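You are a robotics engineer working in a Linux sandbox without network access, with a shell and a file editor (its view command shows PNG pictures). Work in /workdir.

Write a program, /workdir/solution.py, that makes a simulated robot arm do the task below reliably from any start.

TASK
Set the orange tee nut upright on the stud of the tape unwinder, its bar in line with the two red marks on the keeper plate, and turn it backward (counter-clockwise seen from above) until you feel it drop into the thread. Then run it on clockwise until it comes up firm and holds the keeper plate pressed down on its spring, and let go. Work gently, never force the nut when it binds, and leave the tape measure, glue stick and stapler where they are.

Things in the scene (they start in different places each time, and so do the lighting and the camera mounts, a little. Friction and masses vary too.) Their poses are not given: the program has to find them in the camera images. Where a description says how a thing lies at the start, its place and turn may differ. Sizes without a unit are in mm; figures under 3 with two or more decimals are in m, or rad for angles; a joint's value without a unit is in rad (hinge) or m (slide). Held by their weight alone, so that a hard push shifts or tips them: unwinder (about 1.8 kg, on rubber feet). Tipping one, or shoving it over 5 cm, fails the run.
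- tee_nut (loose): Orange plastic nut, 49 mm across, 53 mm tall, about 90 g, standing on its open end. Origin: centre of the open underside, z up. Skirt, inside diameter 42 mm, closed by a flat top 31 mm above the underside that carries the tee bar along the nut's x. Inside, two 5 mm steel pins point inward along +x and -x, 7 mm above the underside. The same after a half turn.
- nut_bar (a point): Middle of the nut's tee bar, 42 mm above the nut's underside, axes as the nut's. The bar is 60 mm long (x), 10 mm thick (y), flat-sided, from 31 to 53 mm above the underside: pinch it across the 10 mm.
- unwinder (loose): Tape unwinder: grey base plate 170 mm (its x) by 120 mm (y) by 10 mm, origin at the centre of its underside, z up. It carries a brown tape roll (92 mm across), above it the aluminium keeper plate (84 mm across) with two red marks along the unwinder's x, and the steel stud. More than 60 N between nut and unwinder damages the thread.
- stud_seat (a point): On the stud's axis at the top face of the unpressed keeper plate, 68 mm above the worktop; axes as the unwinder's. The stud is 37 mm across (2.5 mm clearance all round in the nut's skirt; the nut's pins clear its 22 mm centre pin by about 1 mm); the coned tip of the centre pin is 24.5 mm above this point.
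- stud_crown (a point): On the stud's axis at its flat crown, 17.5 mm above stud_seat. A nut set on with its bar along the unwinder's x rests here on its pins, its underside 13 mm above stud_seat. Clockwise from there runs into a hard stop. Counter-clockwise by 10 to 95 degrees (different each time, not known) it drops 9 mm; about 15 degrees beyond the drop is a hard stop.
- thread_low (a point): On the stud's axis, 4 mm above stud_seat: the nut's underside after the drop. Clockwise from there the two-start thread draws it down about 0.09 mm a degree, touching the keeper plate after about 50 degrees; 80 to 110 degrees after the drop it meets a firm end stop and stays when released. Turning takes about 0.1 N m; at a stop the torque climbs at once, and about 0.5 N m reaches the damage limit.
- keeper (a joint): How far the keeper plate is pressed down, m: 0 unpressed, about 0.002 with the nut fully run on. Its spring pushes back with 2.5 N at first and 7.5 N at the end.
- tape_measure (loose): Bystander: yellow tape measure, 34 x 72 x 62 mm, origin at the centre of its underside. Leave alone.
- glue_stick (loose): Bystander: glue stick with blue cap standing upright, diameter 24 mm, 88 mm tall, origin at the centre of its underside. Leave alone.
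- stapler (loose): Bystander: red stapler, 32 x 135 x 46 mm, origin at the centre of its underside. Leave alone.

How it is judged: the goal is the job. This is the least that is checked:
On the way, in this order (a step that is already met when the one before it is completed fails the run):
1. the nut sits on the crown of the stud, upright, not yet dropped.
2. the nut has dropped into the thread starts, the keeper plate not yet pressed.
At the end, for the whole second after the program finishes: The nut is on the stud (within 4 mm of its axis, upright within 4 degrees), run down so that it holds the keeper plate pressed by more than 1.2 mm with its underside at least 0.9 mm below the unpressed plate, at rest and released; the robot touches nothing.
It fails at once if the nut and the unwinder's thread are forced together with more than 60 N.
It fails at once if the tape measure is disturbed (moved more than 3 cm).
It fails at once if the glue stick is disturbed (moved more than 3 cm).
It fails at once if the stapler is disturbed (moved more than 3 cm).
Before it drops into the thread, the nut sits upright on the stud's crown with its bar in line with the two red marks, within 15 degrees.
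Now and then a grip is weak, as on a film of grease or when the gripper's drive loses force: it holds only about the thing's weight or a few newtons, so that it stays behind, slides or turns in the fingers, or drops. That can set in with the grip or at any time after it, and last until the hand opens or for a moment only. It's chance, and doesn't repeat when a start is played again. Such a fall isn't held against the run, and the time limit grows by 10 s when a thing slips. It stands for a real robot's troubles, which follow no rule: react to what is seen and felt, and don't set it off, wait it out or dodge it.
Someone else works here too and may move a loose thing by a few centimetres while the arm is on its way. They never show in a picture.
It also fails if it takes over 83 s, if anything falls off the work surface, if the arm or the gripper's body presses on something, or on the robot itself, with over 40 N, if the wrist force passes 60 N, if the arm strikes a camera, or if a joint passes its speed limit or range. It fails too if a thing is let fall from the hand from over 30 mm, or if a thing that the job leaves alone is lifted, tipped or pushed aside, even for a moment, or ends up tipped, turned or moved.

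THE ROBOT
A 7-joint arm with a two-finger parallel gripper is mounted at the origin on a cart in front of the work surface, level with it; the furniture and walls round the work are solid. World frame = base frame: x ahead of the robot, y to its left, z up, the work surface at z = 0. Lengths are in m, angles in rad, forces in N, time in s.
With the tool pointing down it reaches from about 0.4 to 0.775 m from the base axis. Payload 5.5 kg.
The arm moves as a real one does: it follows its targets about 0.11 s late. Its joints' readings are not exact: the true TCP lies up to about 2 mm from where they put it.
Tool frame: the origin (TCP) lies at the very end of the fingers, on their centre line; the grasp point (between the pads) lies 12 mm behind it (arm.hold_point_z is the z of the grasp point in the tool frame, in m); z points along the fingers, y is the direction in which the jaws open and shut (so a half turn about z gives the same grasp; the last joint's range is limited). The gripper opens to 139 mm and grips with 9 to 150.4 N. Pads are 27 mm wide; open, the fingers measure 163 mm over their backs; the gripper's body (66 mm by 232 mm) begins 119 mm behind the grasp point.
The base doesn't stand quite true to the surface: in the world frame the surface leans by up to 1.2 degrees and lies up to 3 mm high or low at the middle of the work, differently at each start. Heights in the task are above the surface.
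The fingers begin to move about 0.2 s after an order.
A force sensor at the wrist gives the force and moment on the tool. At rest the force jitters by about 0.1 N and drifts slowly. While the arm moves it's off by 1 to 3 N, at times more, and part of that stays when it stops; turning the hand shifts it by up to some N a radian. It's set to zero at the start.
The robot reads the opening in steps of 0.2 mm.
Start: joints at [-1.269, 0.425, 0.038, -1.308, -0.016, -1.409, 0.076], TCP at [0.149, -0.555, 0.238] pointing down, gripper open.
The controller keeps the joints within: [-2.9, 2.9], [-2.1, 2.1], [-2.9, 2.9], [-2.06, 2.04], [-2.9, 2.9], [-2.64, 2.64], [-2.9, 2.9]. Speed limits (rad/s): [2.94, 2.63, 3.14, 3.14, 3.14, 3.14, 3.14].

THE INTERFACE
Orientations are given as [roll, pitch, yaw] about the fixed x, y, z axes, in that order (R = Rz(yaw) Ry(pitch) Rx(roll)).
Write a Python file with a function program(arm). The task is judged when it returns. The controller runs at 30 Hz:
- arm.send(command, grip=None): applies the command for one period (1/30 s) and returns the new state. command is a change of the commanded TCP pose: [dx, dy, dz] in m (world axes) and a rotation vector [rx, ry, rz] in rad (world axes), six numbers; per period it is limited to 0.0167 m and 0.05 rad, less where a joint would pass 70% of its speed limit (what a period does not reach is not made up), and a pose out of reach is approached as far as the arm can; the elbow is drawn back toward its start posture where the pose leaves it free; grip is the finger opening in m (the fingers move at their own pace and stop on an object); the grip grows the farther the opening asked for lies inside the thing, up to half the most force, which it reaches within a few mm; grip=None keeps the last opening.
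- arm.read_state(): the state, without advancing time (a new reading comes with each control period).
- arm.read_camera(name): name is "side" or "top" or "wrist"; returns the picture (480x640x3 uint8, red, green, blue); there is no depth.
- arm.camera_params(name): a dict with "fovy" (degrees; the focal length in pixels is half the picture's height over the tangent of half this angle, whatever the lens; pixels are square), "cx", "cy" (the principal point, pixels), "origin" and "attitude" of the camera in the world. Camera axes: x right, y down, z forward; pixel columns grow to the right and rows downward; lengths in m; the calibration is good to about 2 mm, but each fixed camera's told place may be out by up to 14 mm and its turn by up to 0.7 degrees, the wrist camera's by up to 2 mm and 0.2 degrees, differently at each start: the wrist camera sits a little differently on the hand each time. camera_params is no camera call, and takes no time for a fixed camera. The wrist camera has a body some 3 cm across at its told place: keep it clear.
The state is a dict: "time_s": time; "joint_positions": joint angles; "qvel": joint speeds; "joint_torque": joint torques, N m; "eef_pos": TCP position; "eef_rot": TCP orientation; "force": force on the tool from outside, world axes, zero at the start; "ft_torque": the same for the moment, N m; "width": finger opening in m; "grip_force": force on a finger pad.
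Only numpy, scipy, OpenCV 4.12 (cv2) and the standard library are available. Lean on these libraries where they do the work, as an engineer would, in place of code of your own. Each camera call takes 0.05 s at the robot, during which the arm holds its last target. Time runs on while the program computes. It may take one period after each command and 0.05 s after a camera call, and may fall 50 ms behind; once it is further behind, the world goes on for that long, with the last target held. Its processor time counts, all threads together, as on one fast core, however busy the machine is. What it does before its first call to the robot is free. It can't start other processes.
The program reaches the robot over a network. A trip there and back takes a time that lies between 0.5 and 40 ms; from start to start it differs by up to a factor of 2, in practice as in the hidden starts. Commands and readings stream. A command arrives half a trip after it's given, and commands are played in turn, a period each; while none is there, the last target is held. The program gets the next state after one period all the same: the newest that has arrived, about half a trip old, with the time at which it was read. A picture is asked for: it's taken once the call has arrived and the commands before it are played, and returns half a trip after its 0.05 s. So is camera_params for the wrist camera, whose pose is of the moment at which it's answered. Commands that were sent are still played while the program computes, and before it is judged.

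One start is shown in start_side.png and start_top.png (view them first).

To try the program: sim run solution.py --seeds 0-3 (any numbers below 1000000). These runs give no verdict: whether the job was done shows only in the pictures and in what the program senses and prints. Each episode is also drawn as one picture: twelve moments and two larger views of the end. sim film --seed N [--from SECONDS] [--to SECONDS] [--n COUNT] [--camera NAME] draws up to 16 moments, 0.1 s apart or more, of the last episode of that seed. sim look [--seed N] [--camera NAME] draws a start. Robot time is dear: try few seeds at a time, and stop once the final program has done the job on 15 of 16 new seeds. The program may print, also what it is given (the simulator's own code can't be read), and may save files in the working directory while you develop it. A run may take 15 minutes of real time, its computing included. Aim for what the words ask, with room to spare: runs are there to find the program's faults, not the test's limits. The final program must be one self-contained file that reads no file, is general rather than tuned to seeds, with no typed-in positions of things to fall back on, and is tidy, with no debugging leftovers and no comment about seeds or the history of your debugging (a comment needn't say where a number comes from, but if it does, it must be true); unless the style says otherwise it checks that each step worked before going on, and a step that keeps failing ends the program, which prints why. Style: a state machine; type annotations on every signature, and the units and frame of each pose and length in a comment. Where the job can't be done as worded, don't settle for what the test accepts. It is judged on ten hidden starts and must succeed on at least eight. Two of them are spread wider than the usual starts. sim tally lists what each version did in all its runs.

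```bash
cd /workdir; ls -la; sim --help; nproc; python3 -c "import matplotlib; print(matplotlib.__version__)"
```

View /workdir/start_side.png

View /workdir/start_top.png

```text
total 728
drwxr-xr-x  3 agent agent   4096 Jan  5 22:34 .
drwxr-xr-x 23 root  root    4096 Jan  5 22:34 ..
drwxr-xr-x  2 agent agent   4096 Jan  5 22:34 pics
-rw-r--r--  1 agent agent 358653 Jan  1  1970 start_side.png
-rw-r--r--  1 agent agent 372645 Jan  1  1970 start_top.png
usage: sim [-h] {run,look,film,tally} ...

positional arguments:
  {run,look,film,tally}

options:
  -h, --help            show this help message and exit
4
Traceback (most recent call last):
  File "<string>", line 1, in <module>
    import matplotlib; print(matplotlib.__version__)
    ^^^^^^^^^^^^^^^^^
ModuleNotFoundError: No module named 'matplotlib'
```

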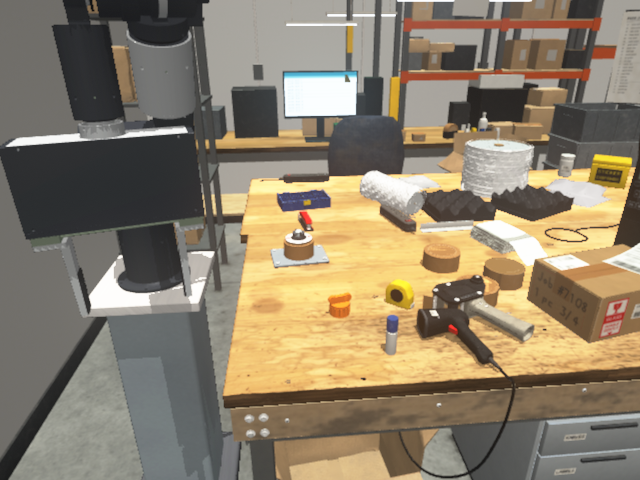

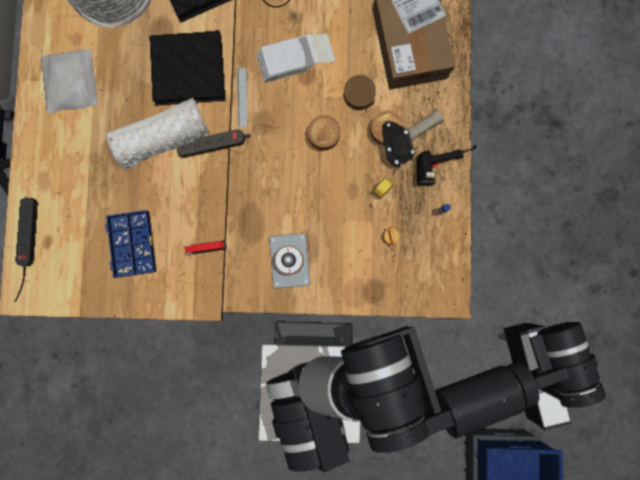

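```bash
cd /workdir; for c in run look film tally; do sim $c --help; done; for s in 1 2 3 4 5 6; do sim look --seed $s --camera top; done; sim look --seed 1 --camera wrist; sim look --seed 1; ls pics; python3 -c "import cv2,scipy;print(cv2.__version__, scipy.__version__)"
```

```text
usage: sim run [-h] [--seeds SEEDS] [--film] program

positional arguments:
  program

options:
  -h, --help     show this help message and exit
  --seeds SEEDS
  --film
usage: sim look [-h] [--seed SEED] [--camera CAMERA]

options:
  -h, --help       show this help message and exit
  --seed SEED
  --camera CAMERA
usage: sim film [-h] [--seed SEED] [--from START] [--to STOP] [--n N]
                [--camera CAMERA]

options:
  -h, --help       show this help message and exit
  --seed SEED
  --from START
  --to STOP
  --n N
  --camera CAMERA
usage: sim tally [-h] [program]

positional arguments:
  program

options:
  -h, --help  show this help message and exit
picture: /workdir/pics/look_1.png
picture: /workdir/pics/look_2.png
picture: /workdir/pics/look_3.png
picture: /workdir/pics/look_4.png
picture: /workdir/pics/look_5.png
picture: /workdir/pics/look_6.png
picture: /workdir/pics/look_7.png
picture: /workdir/pics/look_8.png
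look_1.png
look_2.png
look_3.png
look_4.png
look_5.png
look_6.png
look_7.png
look_8.png
4.12.0 1.16.1
```

```bash
cd /workdir; python3 -c "
import cv2,numpy as np
I=[cv2.imread(f'pics/look_{i}.png') for i in range(1,9)]
print([i.shape for i in I])
cv2.imwrite('m.png',np.vstack([np.hstack(I[:3]),np.hstack(I[3:6])]))"
```

View /workdir/m.png

View /workdir/pics/look_7.png

```text
[(480, 640, 3), (480, 640, 3), (480, 640, 3), (480, 640, 3), (480, 640, 3), (480, 640, 3), (480, 640, 3), (480, 640, 3)]
```

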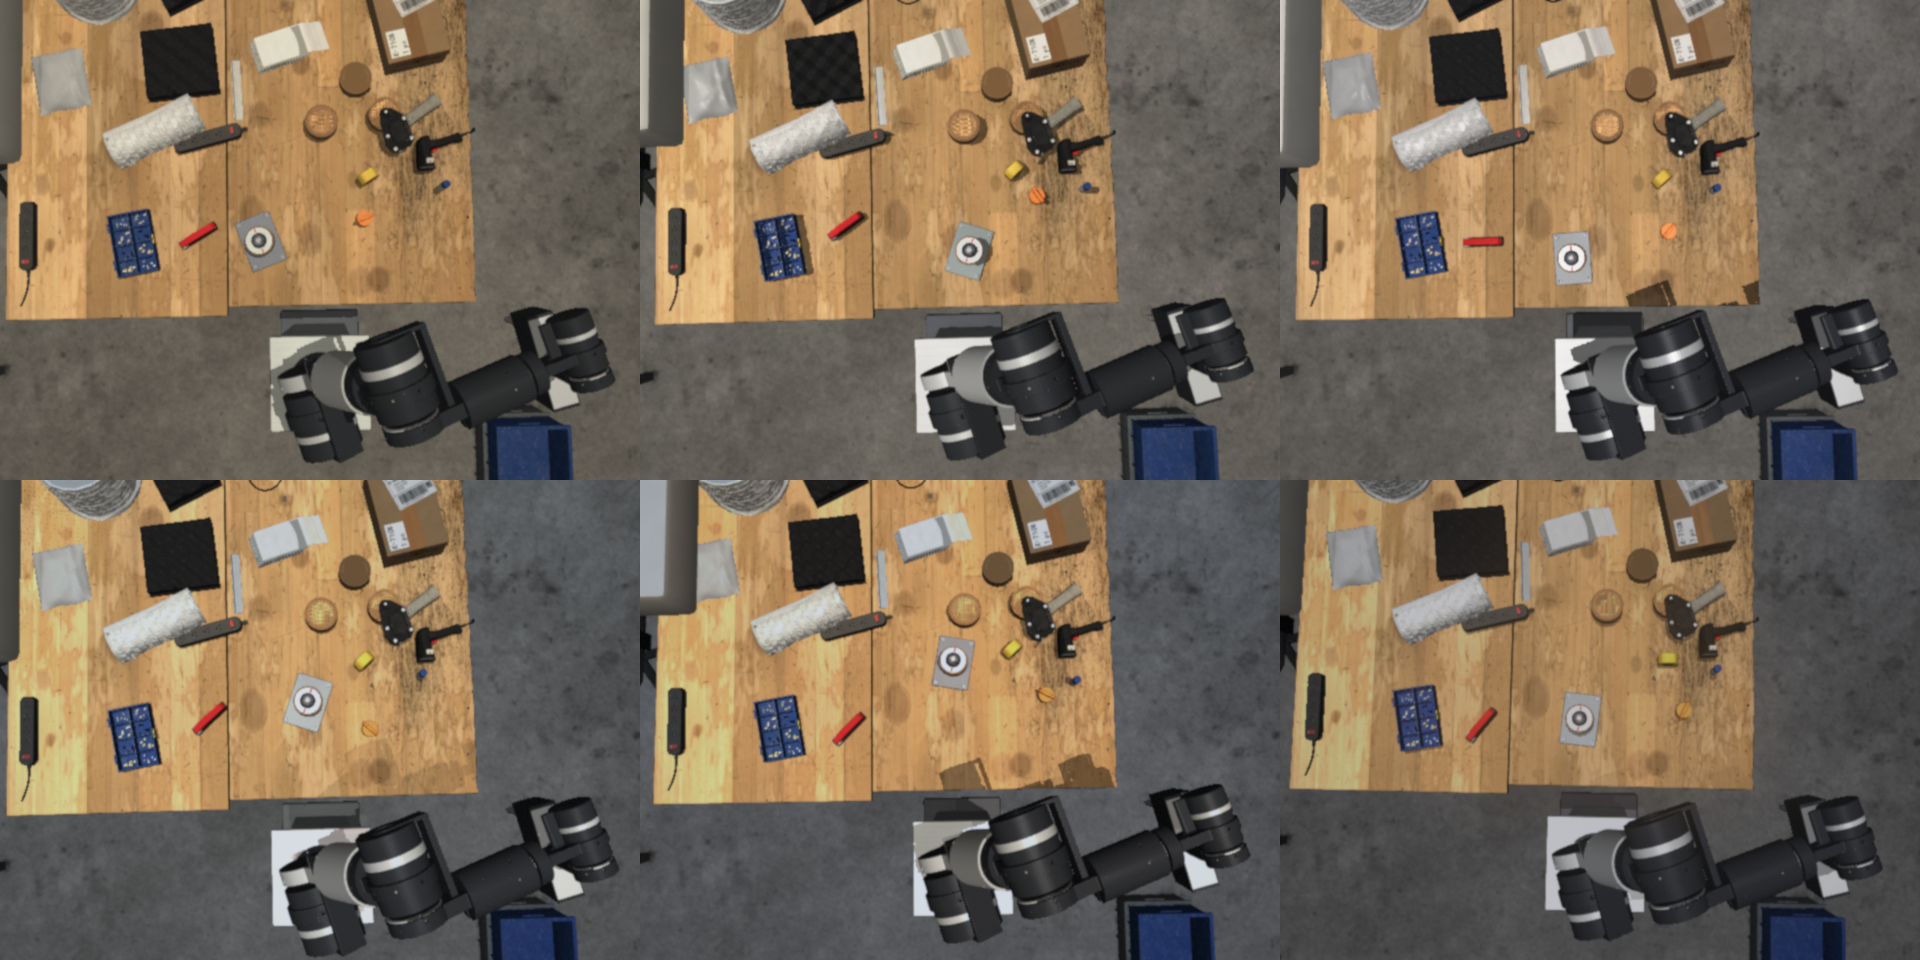

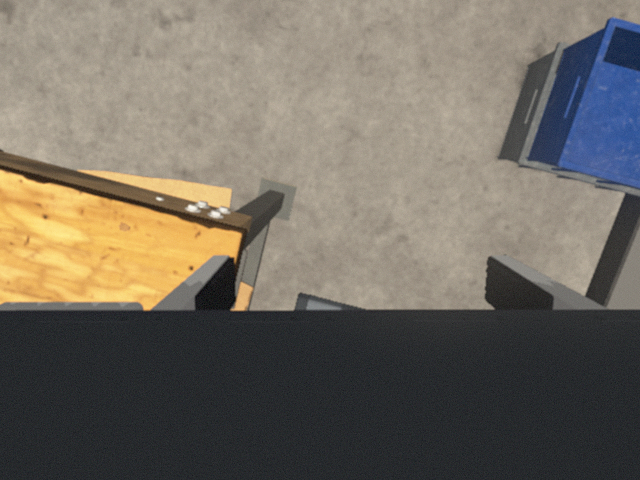

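```bash
cd /workdir; mkdir -p d; cat > p0.py <<'E'
import numpy as np
from scipy.spatial.transform import Rotation as R
def program(arm):
    s=arm.read_state(); print(s, arm.hold_point_z)
    for c in ("top","side","wrist"): print(c,arm.camera_params(c))
    p=arm.camera_params("wrist")
    Rt=R.from_euler("xyz",s["eef_rot"])
    print(Rt.inv().apply(np.array(p["origin"])-s["eef_pos"]), (Rt.inv()*R.from_euler("xyz",p["attitude"])).as_matrix())
    print([a for a in dir(arm) if not a.startswith('_')])
E
sim run p0.py --seeds 1
```

```text
seed 1: ran (1.36 s)
  peaks (forces smoothed over 0.04 s; joint_speed as a share of its limit): {'wrist_N': 0.04, 'joint_speed': 0.0}
  printed:
    {'time_s': 0.0, 'joint_positions': array([-1.26940557,  0.42540509,  0.03766193, -1.30900198, -0.01554808,
           -1.40879412,  0.07638999]), 'qvel': array([-1.37907206e-03,  6.51946280e-05,  1.75084430e-03,  1.35669332e-03,
            7.89675707e-04,  1.47211975e-03,  7.68682748e-04]), 'joint_torque': array([ 9.02994986e-01, -6.15660262e+01, -2.51146980e+00,  2.59342954e+01,
           -1.64537113e+00,  5.27856002e-02,  6.22680970e-02]), 'eef_pos': array([ 0.14879153, -0.55499597,  0.23786077]), 'eef_rot': array([-3.14149564e+00,  1.33333064e-03, -1.30895912e+00]), 'force': array([0., 0., 0.]), 'ft_torque': array([ 0.0022011 , -0.00503602,  0.00148996]), 'grip_force': 0.0, 'width': 0.13864800000000002} -0.0115
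    top {'fovy': 45.154397111068604, 'cx': 322.31232036785957, 'cy': 230.18228655274572, 'origin': array([0.4085491 , 0.00359818, 1.87226361]), 'attitude': array([-3.10408383e+00,  1.04714380e-03, -1.58983948e+00])}
    side {'fovy': 56.040825081633145, 'cx': 323.0608902920222, 'cy': 241.0528537038459, 'origin': array([ 0.38473596, -1.20509932,  0.62760368]), 'attitude': array([-2.02014929,  0.02964178, -0.11320878])}
    wrist {'fovy': 56.376464349021965, 'cx': 323.07345628525945, 'cy': 237.88817889129905, 'origin': array([ 0.18820049, -0.61755283,  0.47848892]), 'attitude': array([ 2.94342506e+00,  2.22931048e-04, -2.87965444e+00])}
    [ 0.07030501 -0.02189612 -0.24071994] [[ 1.01484341e-04 -9.80690586e-01 -1.95565754e-01]
     [ 9.99999987e-01  1.24181119e-04 -1.03795852e-04]
     [ 1.26077189e-04 -1.95565741e-01  9.80690586e-01]]
    ['Unreachable', 'camera_params', 'hold_point_z', 'read_camera', 'read_state', 'send']
1 run
```

```bash
cd /workdir; mkdir -p top; for s in $(seq 0 39); do f=$(sim look --seed $s --camera top | cut -d' ' -f2); mv $f top/$s.png; done; python3 -c "
import cv2,numpy as np
I=[cv2.imread(f'top/{i}.png')[110:320,200:480] for i in range(40)]
cv2.imwrite('m.png',np.vstack([np.hstack(I[k*7:k*7+7]) for k in range(5)]))"
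```

View /workdir/m.png

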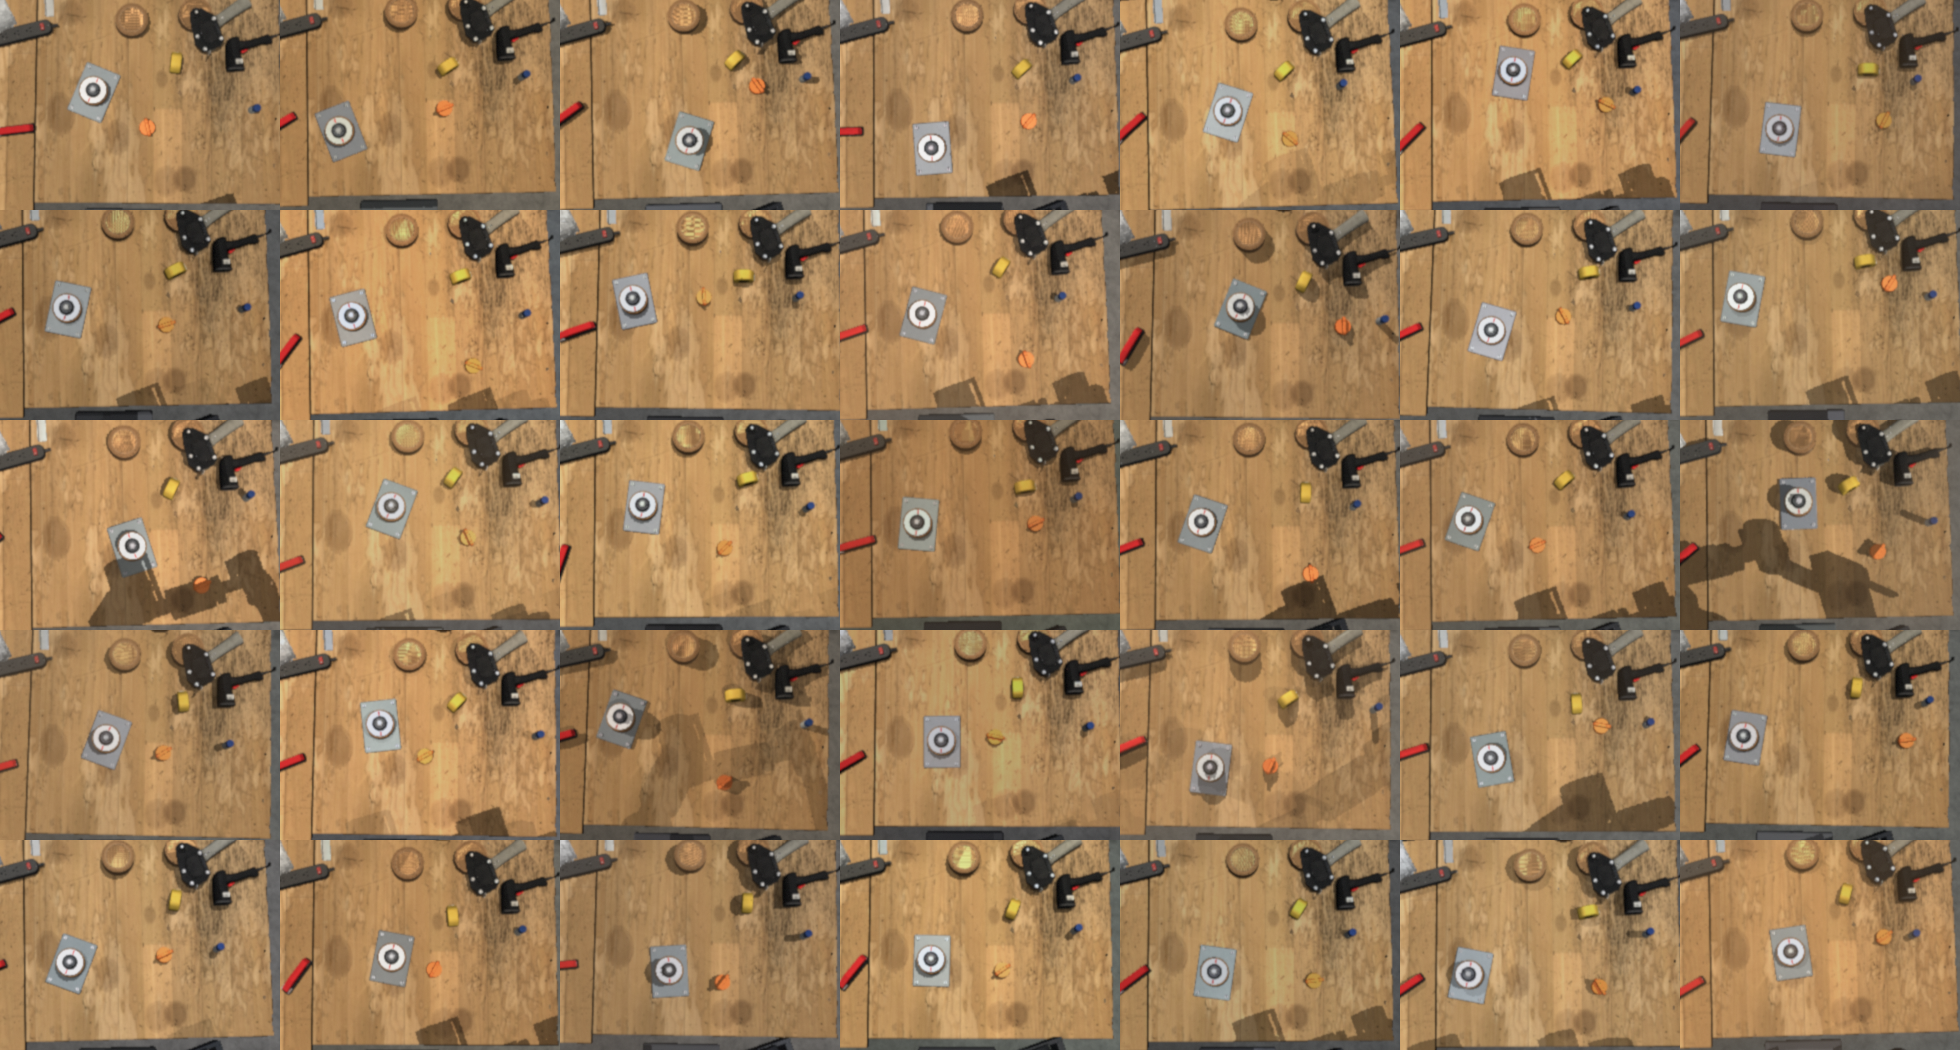

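```bash
cd /workdir; mkdir -p side; for s in $(seq 0 39); do f=$(sim look --seed $s --camera side | cut -d' ' -f2); mv $f side/$s.png; done; python3 -c "
import cv2,numpy as np
def sat(i):
    f=cv2.GaussianBlur(i.astype(np.float32),(0,0),1);return np.clip(((f[...,2]-f[...,0])/(f[...,2]+1)-.3)*600,0,255).astype(np.uint8)
I=[sat(cv2.imread(f'top/{i}.png')[110:320,200:480]) for i in range(40)]
cv2.imwrite('m.png',np.vstack([np.hstack(I[k*7:k*7+7]) for k in range(5)]))
I=[cv2.imread(f'side/{i}.png')[180:390,210:490] for i in range(40)]
cv2.imwrite('m2.png',np.vstack([np.hstack(I[k*7:k*7+7]) for k in range(5)]))"
```

View /workdir/m.png

View /workdir/m2.png

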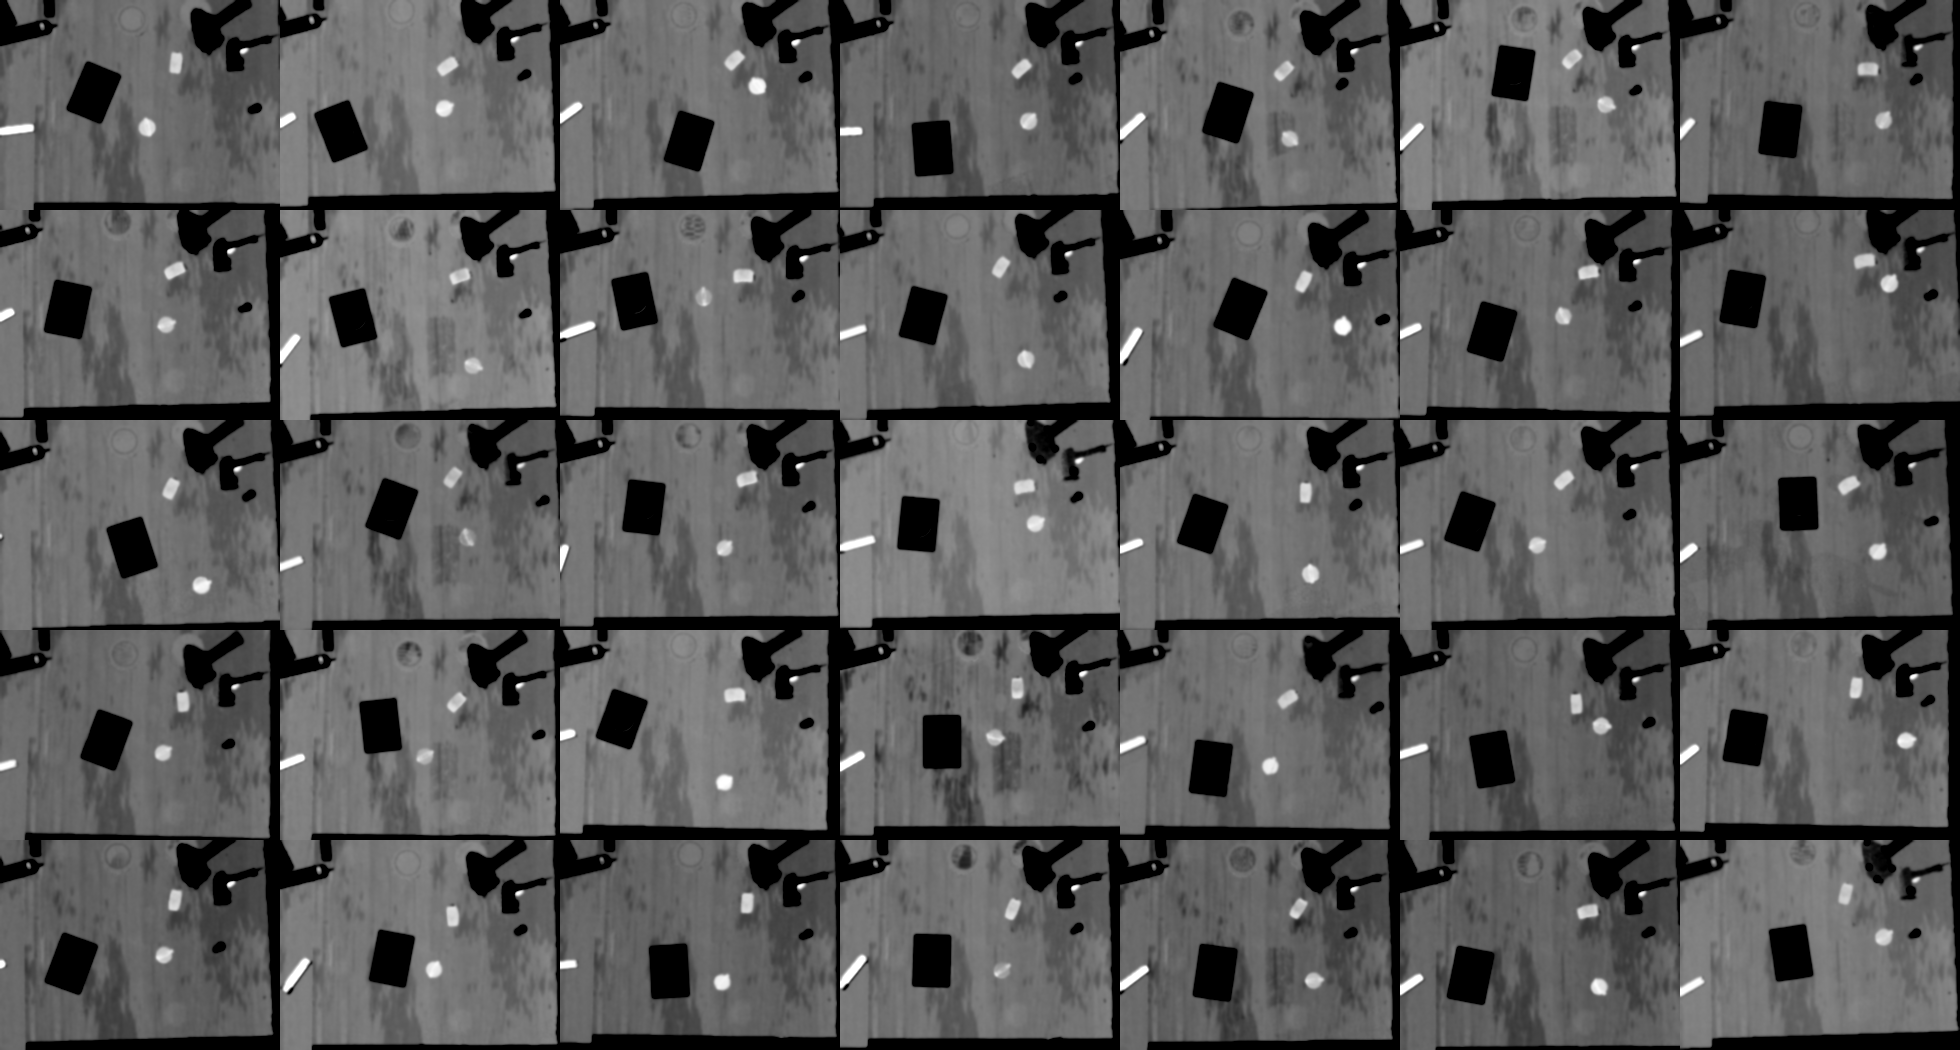

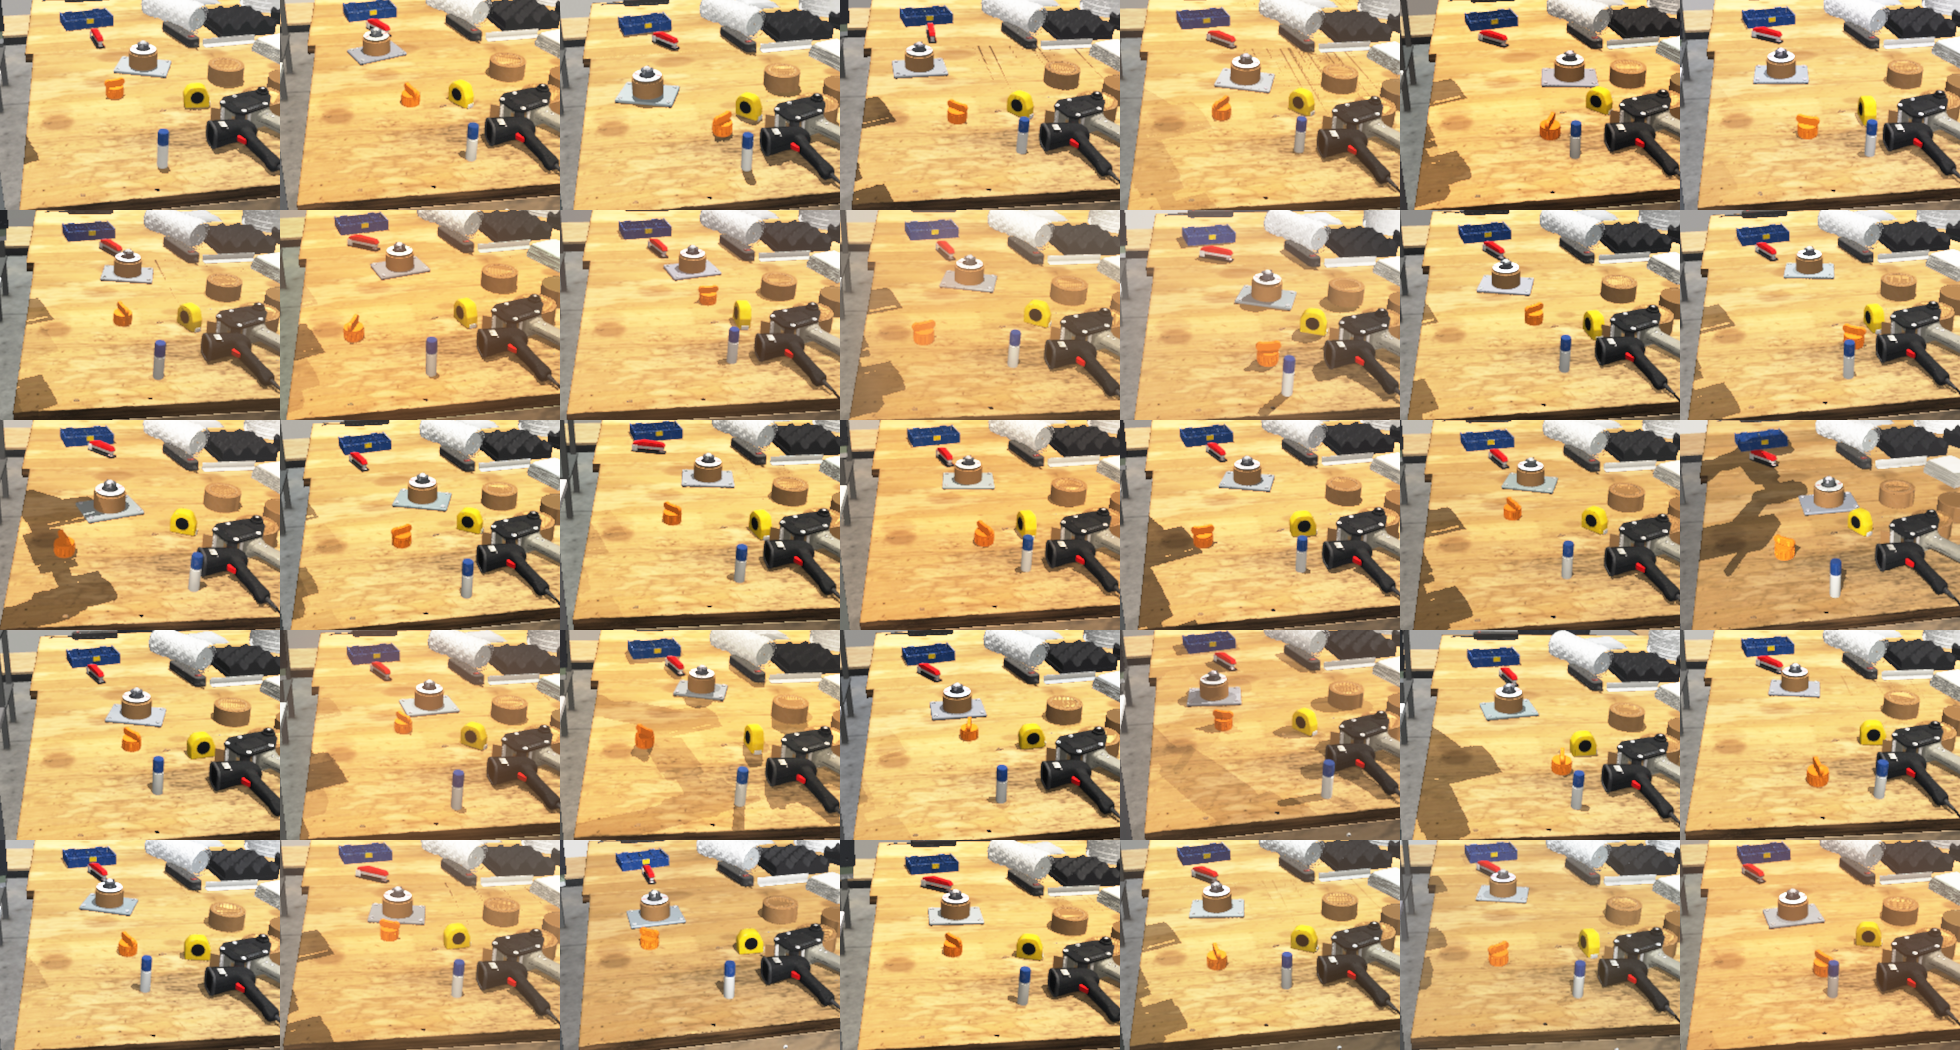

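```bash
cd /workdir; cat > base.py <<'E'
import numpy as np, cv2
from dataclasses import dataclass
from scipy.spatial.transform import Rotation
from scipy import ndimage
@dataclass
class View:
    image: np.ndarray; K: np.ndarray; origin: np.ndarray; R: np.ndarray
    def project(self,p):
        q=(p-self.origin)@self.R@self.K.T
        return q[...,:2]/q[...,2:]
    def on_plane(self,px,z):
        px=np.asarray(px,float)
        d=np.concatenate([px,np.ones(px.shape[:-1]+(1,))],-1)@np.linalg.inv(self.K).T@self.R.T
        return self.origin+d*((z-self.origin[2])/d[...,2:])
def mkview(img,p):
    f=240/np.tan(np.radians(p["fovy"])/2)
    return View(img,np.array([[f,0,p["cx"]],[0,f,p["cy"]],[0,0,1]]),np.array(p["origin"]),Rotation.from_euler("xyz",p["attitude"]).as_matrix())
def chroma(img,s=1.0):
    f=cv2.GaussianBlur(img.astype(np.float32),(0,0),s); r,g,b=cv2.split(f)
    return (r-b)/(r+1),(g-b)/np.maximum(r-b,1)
def inreach(p): return p[0]>0.25 and 0.33<np.hypot(p[0],p[1])<0.83
def cands(v):
    sat,hue=chroma(v.image)
    px=(v.origin[2]-.03)/v.K[0,0]
    wood=cv2.medianBlur((np.clip(sat,0,1)*255).astype(np.uint8),61)/255.
    ex=np.clip(sat-np.maximum(wood,np.median(sat[sat>.3])-.03),0,None)
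    n,lab,st,c=cv2.connectedComponentsWithStats(cv2.morphologyEx((ex>.055).astype(np.uint8),cv2.MORPH_OPEN,np.ones((3,3))))
    out=[]
    for i in range(1,n):
        p=v.on_plane(c[i],.035); a=st[i,4]*px*px
        if inreach(p) and a>.0005: out.append((p,a*1e6,np.median(hue[lab==i])-np.median(hue[sat>.3]),ex[lab==i].mean()))
    return out
def unw(v):
    sat,hue=chroma(v.image)
    cs,_=cv2.findContours((sat<.25).astype(np.uint8),cv2.RETR_LIST,cv2.CHAIN_APPROX_SIMPLE)
    out=[]
    for c in cs:
        p=v.on_plane(c[:,0],.01)[:,:2].astype(np.float32)
        ce,(w,h),a=cv2.minAreaRect(p*1000)
        if w<h: w,h,a=h,w,a+90
        if inreach(np.array(ce)/1000): out.append((abs(w-170)+abs(h-120),np.array(ce)/1000,(a+90)%180-90))
    return sorted(out,key=lambda t:t[0])
E
python3 -c "
from base import *
np.set_printoptions(precision=3,suppress=True)
P={'fovy': 45.15, 'cx': 322.3, 'cy': 230.2, 'origin':[0.4085491 , 0.00359818, 1.87226361], 'attitude':[-3.10408383e+00,  1.04714380e-03, -1.58983948e+00]}
for s in range(40):
    v=mkview(cv2.imread(f'top/{s}.png')[...,::-1],P)
    u=unw(v)
    print(s,[np.r_[c[0][:2],c[1]/1000,c[2:]].round(2).tolist() for c in cands(v)],round(u[0][0]),u[0][1],round(u[0][2]),round(u[1][0]))
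"
```

```text
0 [[0.66, -0.17, 2.7, 0.17, 0.15], [0.48, -0.47, 0.69, -0.02, 0.06], [0.45, -0.07, 2.77, -0.13, 0.16], [0.46, 0.35, 3.6, -0.53, 0.22]] 2 [0.571 0.096] -24 40
1 [[0.65, -0.14, 2.66, 0.16, 0.14], [0.51, -0.13, 2.56, -0.13, 0.16], [0.47, 0.4, 3.65, -0.51, 0.21]] 4 [0.448 0.204] 21 42
2 [[0.67, -0.16, 2.74, 0.17, 0.14], [0.58, -0.24, 2.84, -0.14, 0.19], [0.5, 0.38, 3.61, -0.52, 0.22]] 5 [ 0.412 -0.015] -18 44
3 [[0.64, -0.19, 2.61, 0.18, 0.16], [0.51, -0.46, 0.76, -0.02, 0.06], [0.47, -0.21, 2.58, -0.12, 0.16], [0.45, 0.38, 3.56, -0.51, 0.22]] 3 [0.391 0.103] 3 39
4 [[0.63, -0.13, 2.55, 0.23, 0.13], [0.54, 0.54, 1.39, -0.02, 0.06], [0.46, 0.37, 3.73, -0.53, 0.22], [0.42, -0.14, 2.24, 0.01, 0.13], [0.34, 0.74, 0.6, -0.01, 0.06]] 1 [0.506 0.052] -19 44
5 [[0.67, -0.16, 2.62, 0.23, 0.12], [0.57, 0.53, 1.77, -0.02, 0.06], [0.52, -0.26, 2.55, 0.01, 0.13], [0.43, 0.37, 3.45, -0.51, 0.21], [0.42, 0.69, 1.84, -0.01, 0.06], [0.37, 0.72, 0.95, -0.0, 0.06], [0.26, -0.45, 2.7, -0.02, 0.06]] 13 [0.633 0.031] -10 50
6 [[0.64, -0.21, 2.75, 0.2, 0.14], [0.47, -0.25, 2.49, 0.03, 0.14], [0.44, 0.39, 3.53, -0.45, 0.2], [0.28, -0.45, 0.53, -0.02, 0.06]] 4 [0.451 0.077] -8 55
7 [[0.67, -0.17, 2.75, 0.18, 0.15], [0.52, -0.43, 1.04, -0.02, 0.06], [0.52, 0.41, 3.73, -0.53, 0.23], [0.49, -0.13, 2.39, -0.01, 0.14], [0.28, -0.44, 1.91, -0.01, 0.06]] 1 [0.551 0.18 ] -13 42
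8 [[0.65, -0.18, 2.47, 0.23, 0.12], [0.56, 0.54, 1.88, -0.02, 0.06], [0.5, -0.45, 0.62, -0.03, 0.06], [0.42, 0.38, 3.67, -0.5, 0.2], [0.41, 0.7, 2.39, -0.01, 0.06], [0.36, -0.22, 2.22, 0.07, 0.11], [0.36, 0.74, 1.07, -0.01, 0.06], [0.26, -0.45, 2.59, -0.02, 0.06]] 11 [0.523 0.164] 14 51
9 [[0.65, -0.19, 2.75, 0.19, 0.15], [0.58, -0.06, 2.25, 0.03, 0.1], [0.49, 0.34, 3.62, -0.53, 0.22], [0.25, -0.47, 1.63, -0.01, 0.06]] 6 [0.577 0.159] 11 45
10 [[0.68, -0.12, 2.64, 0.17, 0.14], [0.48, 0.37, 3.42, -0.45, 0.19], [0.38, -0.19, 2.5, -0.1, 0.14]] 10 [0.53  0.131] -16 48
11 [[0.63, -0.19, 2.7, 0.18, 0.15], [0.49, -0.31, 2.85, -0.18, 0.21], [0.44, 0.37, 3.93, -0.52, 0.23], [0.47, -0.46, 0.63, -0.02, 0.06], [0.25, -0.47, 0.58, -0.01, 0.06]] 2 [0.549 0.01 ] -23 42
12 [[0.66, -0.21, 2.78, 0.18, 0.17], [0.52, -0.13, 2.39, -0.03, 0.14], [0.48, -0.44, 0.95, -0.02, 0.06], [0.48, 0.38, 3.51, -0.53, 0.23], [0.27, -0.45, 0.75, -0.01, 0.06]] 4 [0.478 0.103] -18 49
13 [[0.7, -0.2, 2.89, 0.17, 0.15], [0.62, -0.28, 2.92, -0.13, 0.19], [0.45, 0.38, 3.49, -0.48, 0.21]] 1 [0.585 0.197] -11 51
14 [[0.64, -0.15, 2.67, 0.18, 0.14], [0.47, 0.44, 3.64, -0.52, 0.23], [0.33, -0.24, 2.82, -0.13, 0.17]] 3 [ 0.456 -0.025] 17 40
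15 [[0.68, -0.16, 2.45, 0.23, 0.12], [0.57, 0.52, 0.55, -0.02, 0.06], [0.48, -0.2, 1.92, 0.04, 0.09], [0.41, 0.38, 3.38, -0.45, 0.19], [0.26, -0.47, 2.33, -0.02, 0.06]] 5 [0.582 0.038] -21 57
16 [[0.67, -0.2, 2.87, 0.19, 0.15], [0.5, -0.46, 0.6, -0.02, 0.06], [0.45, -0.13, 2.28, -0.03, 0.14], [0.41, 0.4, 3.52, -0.54, 0.22], [0.26, -0.46, 1.89, -0.02, 0.06]] 8 [0.589 0.128] -8 43
17 [[0.65, -0.2, 2.63, 0.15, 0.12], [0.53, -0.23, 2.56, -0.1, 0.14], [0.47, 0.34, 3.53, -0.43, 0.18]] 6 [0.534 0.146] -6 56
18 [[0.63, -0.2, 2.31, 0.17, 0.15], [0.46, 0.38, 3.44, -0.52, 0.22], [0.37, -0.21, 2.69, -0.13, 0.16]] 10 [0.535 0.133] -20 46
19 [[0.67, -0.13, 2.64, 0.17, 0.15], [0.46, -0.04, 2.36, -0.09, 0.14], [0.46, 0.38, 3.31, -0.45, 0.2], [0.28, -0.46, 0.79, -0.01, 0.06], [0.25, -0.44, 0.64, -0.01, 0.06]] 9 [0.544 0.174] -20 47
20 [[0.65, -0.15, 2.96, 0.17, 0.15], [0.43, 0.39, 3.95, -0.53, 0.23], [0.44, -0.23, 2.69, -0.14, 0.17]] 4 [0.599 0.017] 1 49
21 [[0.63, -0.19, 2.56, 0.17, 0.15], [0.47, -0.43, 0.99, -0.02, 0.06], [0.47, -0.12, 2.33, -0.06, 0.15], [0.43, 0.4, 3.39, -0.45, 0.2]] 6 [0.514 0.056] -22 51
22 [[0.63, -0.17, 2.51, 0.23, 0.12], [0.56, 0.52, 0.7, -0.01, 0.06], [0.47, -0.46, 0.89, -0.02, 0.06], [0.46, -0.07, 2.31, 0.08, 0.11], [0.44, 0.38, 3.51, -0.5, 0.21]] 8 [0.56  0.075] 5 48
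23 [[0.65, -0.17, 2.95, 0.16, 0.14], [0.53, 0.41, 3.68, -0.5, 0.21], [0.37, -0.13, 2.47, -0.17, 0.17]] 9 [0.584 0.199] -20 49
24 [[0.67, -0.17, 2.68, 0.25, 0.13], [0.59, 0.52, 2.47, -0.02, 0.07], [0.51, -0.46, 2.26, -0.02, 0.06], [0.52, -0.1, 2.36, 0.06, 0.13], [0.44, 0.69, 6.46, -0.01, 0.06], [0.45, 0.37, 3.78, -0.52, 0.23], [0.36, -0.48, 0.58, -0.03, 0.06], [0.34, -0.06, 0.61, -0.02, 0.06], [0.26, -0.46, 2.49, -0.03, 0.06], [0.26, 0.71, 2.87, -0.0, 0.06]] 9 [0.508 0.069] -1 39
25 [[0.64, -0.14, 2.64, 0.17, 0.13], [0.5, 0.37, 3.73, -0.45, 0.2], [0.43, -0.08, 2.51, -0.17, 0.16]] 5 [0.423 0.108] -8 58
26 [[0.62, -0.17, 2.37, 0.18, 0.15], [0.55, -0.25, 2.68, -0.05, 0.16], [0.49, -0.45, 0.62, -0.02, 0.06], [0.48, 0.37, 3.46, -0.51, 0.22]] 3 [0.452 0.104] 9 51
27 [[0.68, -0.17, 2.61, 0.17, 0.15], [0.5, -0.33, 2.63, -0.11, 0.18], [0.46, 0.39, 3.65, -0.52, 0.22], [0.29, -0.44, 0.54, -0.01, 0.06]] 8 [0.524 0.189] -10 46
28 [[0.67, -0.17, 2.74, 0.19, 0.16], [0.56, 0.55, 0.53, -0.01, 0.06], [0.51, -0.43, 1.21, -0.02, 0.06], [0.49, -0.13, 2.57, -0.07, 0.16], [0.46, 0.44, 3.72, -0.53, 0.24], [0.29, -0.45, 0.68, -0.01, 0.06]] 0 [0.472 0.17 ] -21 36
29 [[0.62, -0.16, 2.47, 0.17, 0.14], [0.44, 0.35, 3.71, -0.51, 0.22], [0.45, -0.09, 2.5, -0.12, 0.16]] 9 [0.486 0.039] -12 47
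30 [[0.66, -0.21, 2.6, 0.18, 0.17], [0.5, -0.45, 1.37, -0.01, 0.06], [0.47, 0.4, 3.43, -0.48, 0.22], [0.41, -0.12, 2.52, -0.15, 0.18], [0.26, -0.45, 1.91, -0.01, 0.06]] 4 [0.445 0.048] 2 42
31 [[0.64, -0.16, 2.47, 0.17, 0.14], [0.45, 0.36, 3.73, -0.54, 0.22], [0.44, -0.12, 1.83, 0.01, 0.09], [0.28, -0.45, 0.68, -0.02, 0.06]] 7 [0.48  0.104] -2 45
32 [[0.64, -0.18, 2.56, 0.24, 0.15], [0.57, 0.54, 1.53, -0.02, 0.06], [0.5, -0.44, 1.39, -0.02, 0.06], [0.43, 0.36, 3.65, -0.55, 0.24], [0.41, -0.22, 2.51, 0.04, 0.15], [0.26, -0.44, 2.97, -0.02, 0.06]] 1 [0.441 0.094] -9 43
33 [[0.63, -0.21, 2.89, 0.2, 0.16], [0.54, 0.51, 0.7, -0.01, 0.06], [0.48, -0.46, 1.21, -0.02, 0.06], [0.4, 0.38, 3.83, -0.55, 0.24], [0.39, -0.24, 2.72, -0.08, 0.19]] 2 [0.434 0.173] -12 40
34 [[0.69, -0.14, 2.43, 0.17, 0.11], [0.55, -0.26, 2.66, -0.03, 0.14], [0.4, 0.38, 3.41, -0.42, 0.18]] 8 [0.504 0.042] 8 53
35 [[0.66, -0.15, 2.45, 0.16, 0.13], [0.45, 0.41, 3.37, -0.44, 0.19], [0.32, -0.29, 2.59, -0.13, 0.16], [0.27, -0.46, 0.84, -0.01, 0.06]] 4 [0.42  0.167] 19 53
36 [[0.62, -0.2, 2.32, 0.2, 0.12], [0.41, 0.38, 3.49, -0.46, 0.2], [0.38, -0.22, 2.39, 0.02, 0.12]] 7 [ 0.394 -0.019] -5 55
37 [[0.62, -0.15, 2.66, 0.18, 0.14], [0.49, -0.25, 2.66, -0.01, 0.15], [0.48, -0.45, 1.13, -0.02, 0.06], [0.47, 0.34, 3.76, -0.53, 0.23]] 4 [0.503 0.19 ] 7 48
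38 [[0.63, -0.22, 2.45, 0.2, 0.14], [0.48, -0.46, 0.62, -0.02, 0.06], [0.44, 0.35, 3.75, -0.46, 0.21], [0.43, -0.19, 2.46, 0.01, 0.14], [0.26, -0.48, 0.62, -0.02, 0.06]] 3 [0.57 0.01] 5 59
39 [[0.67, -0.16, 2.69, 0.2, 0.13], [0.56, -0.18, 2.51, -0.06, 0.16], [0.51, -0.46, 0.93, -0.02, 0.06], [0.47, 0.38, 3.38, -0.52, 0.22], [0.27, -0.47, 1.68, -0.01, 0.06]] 5 [0.456 0.07 ] -9 44
```

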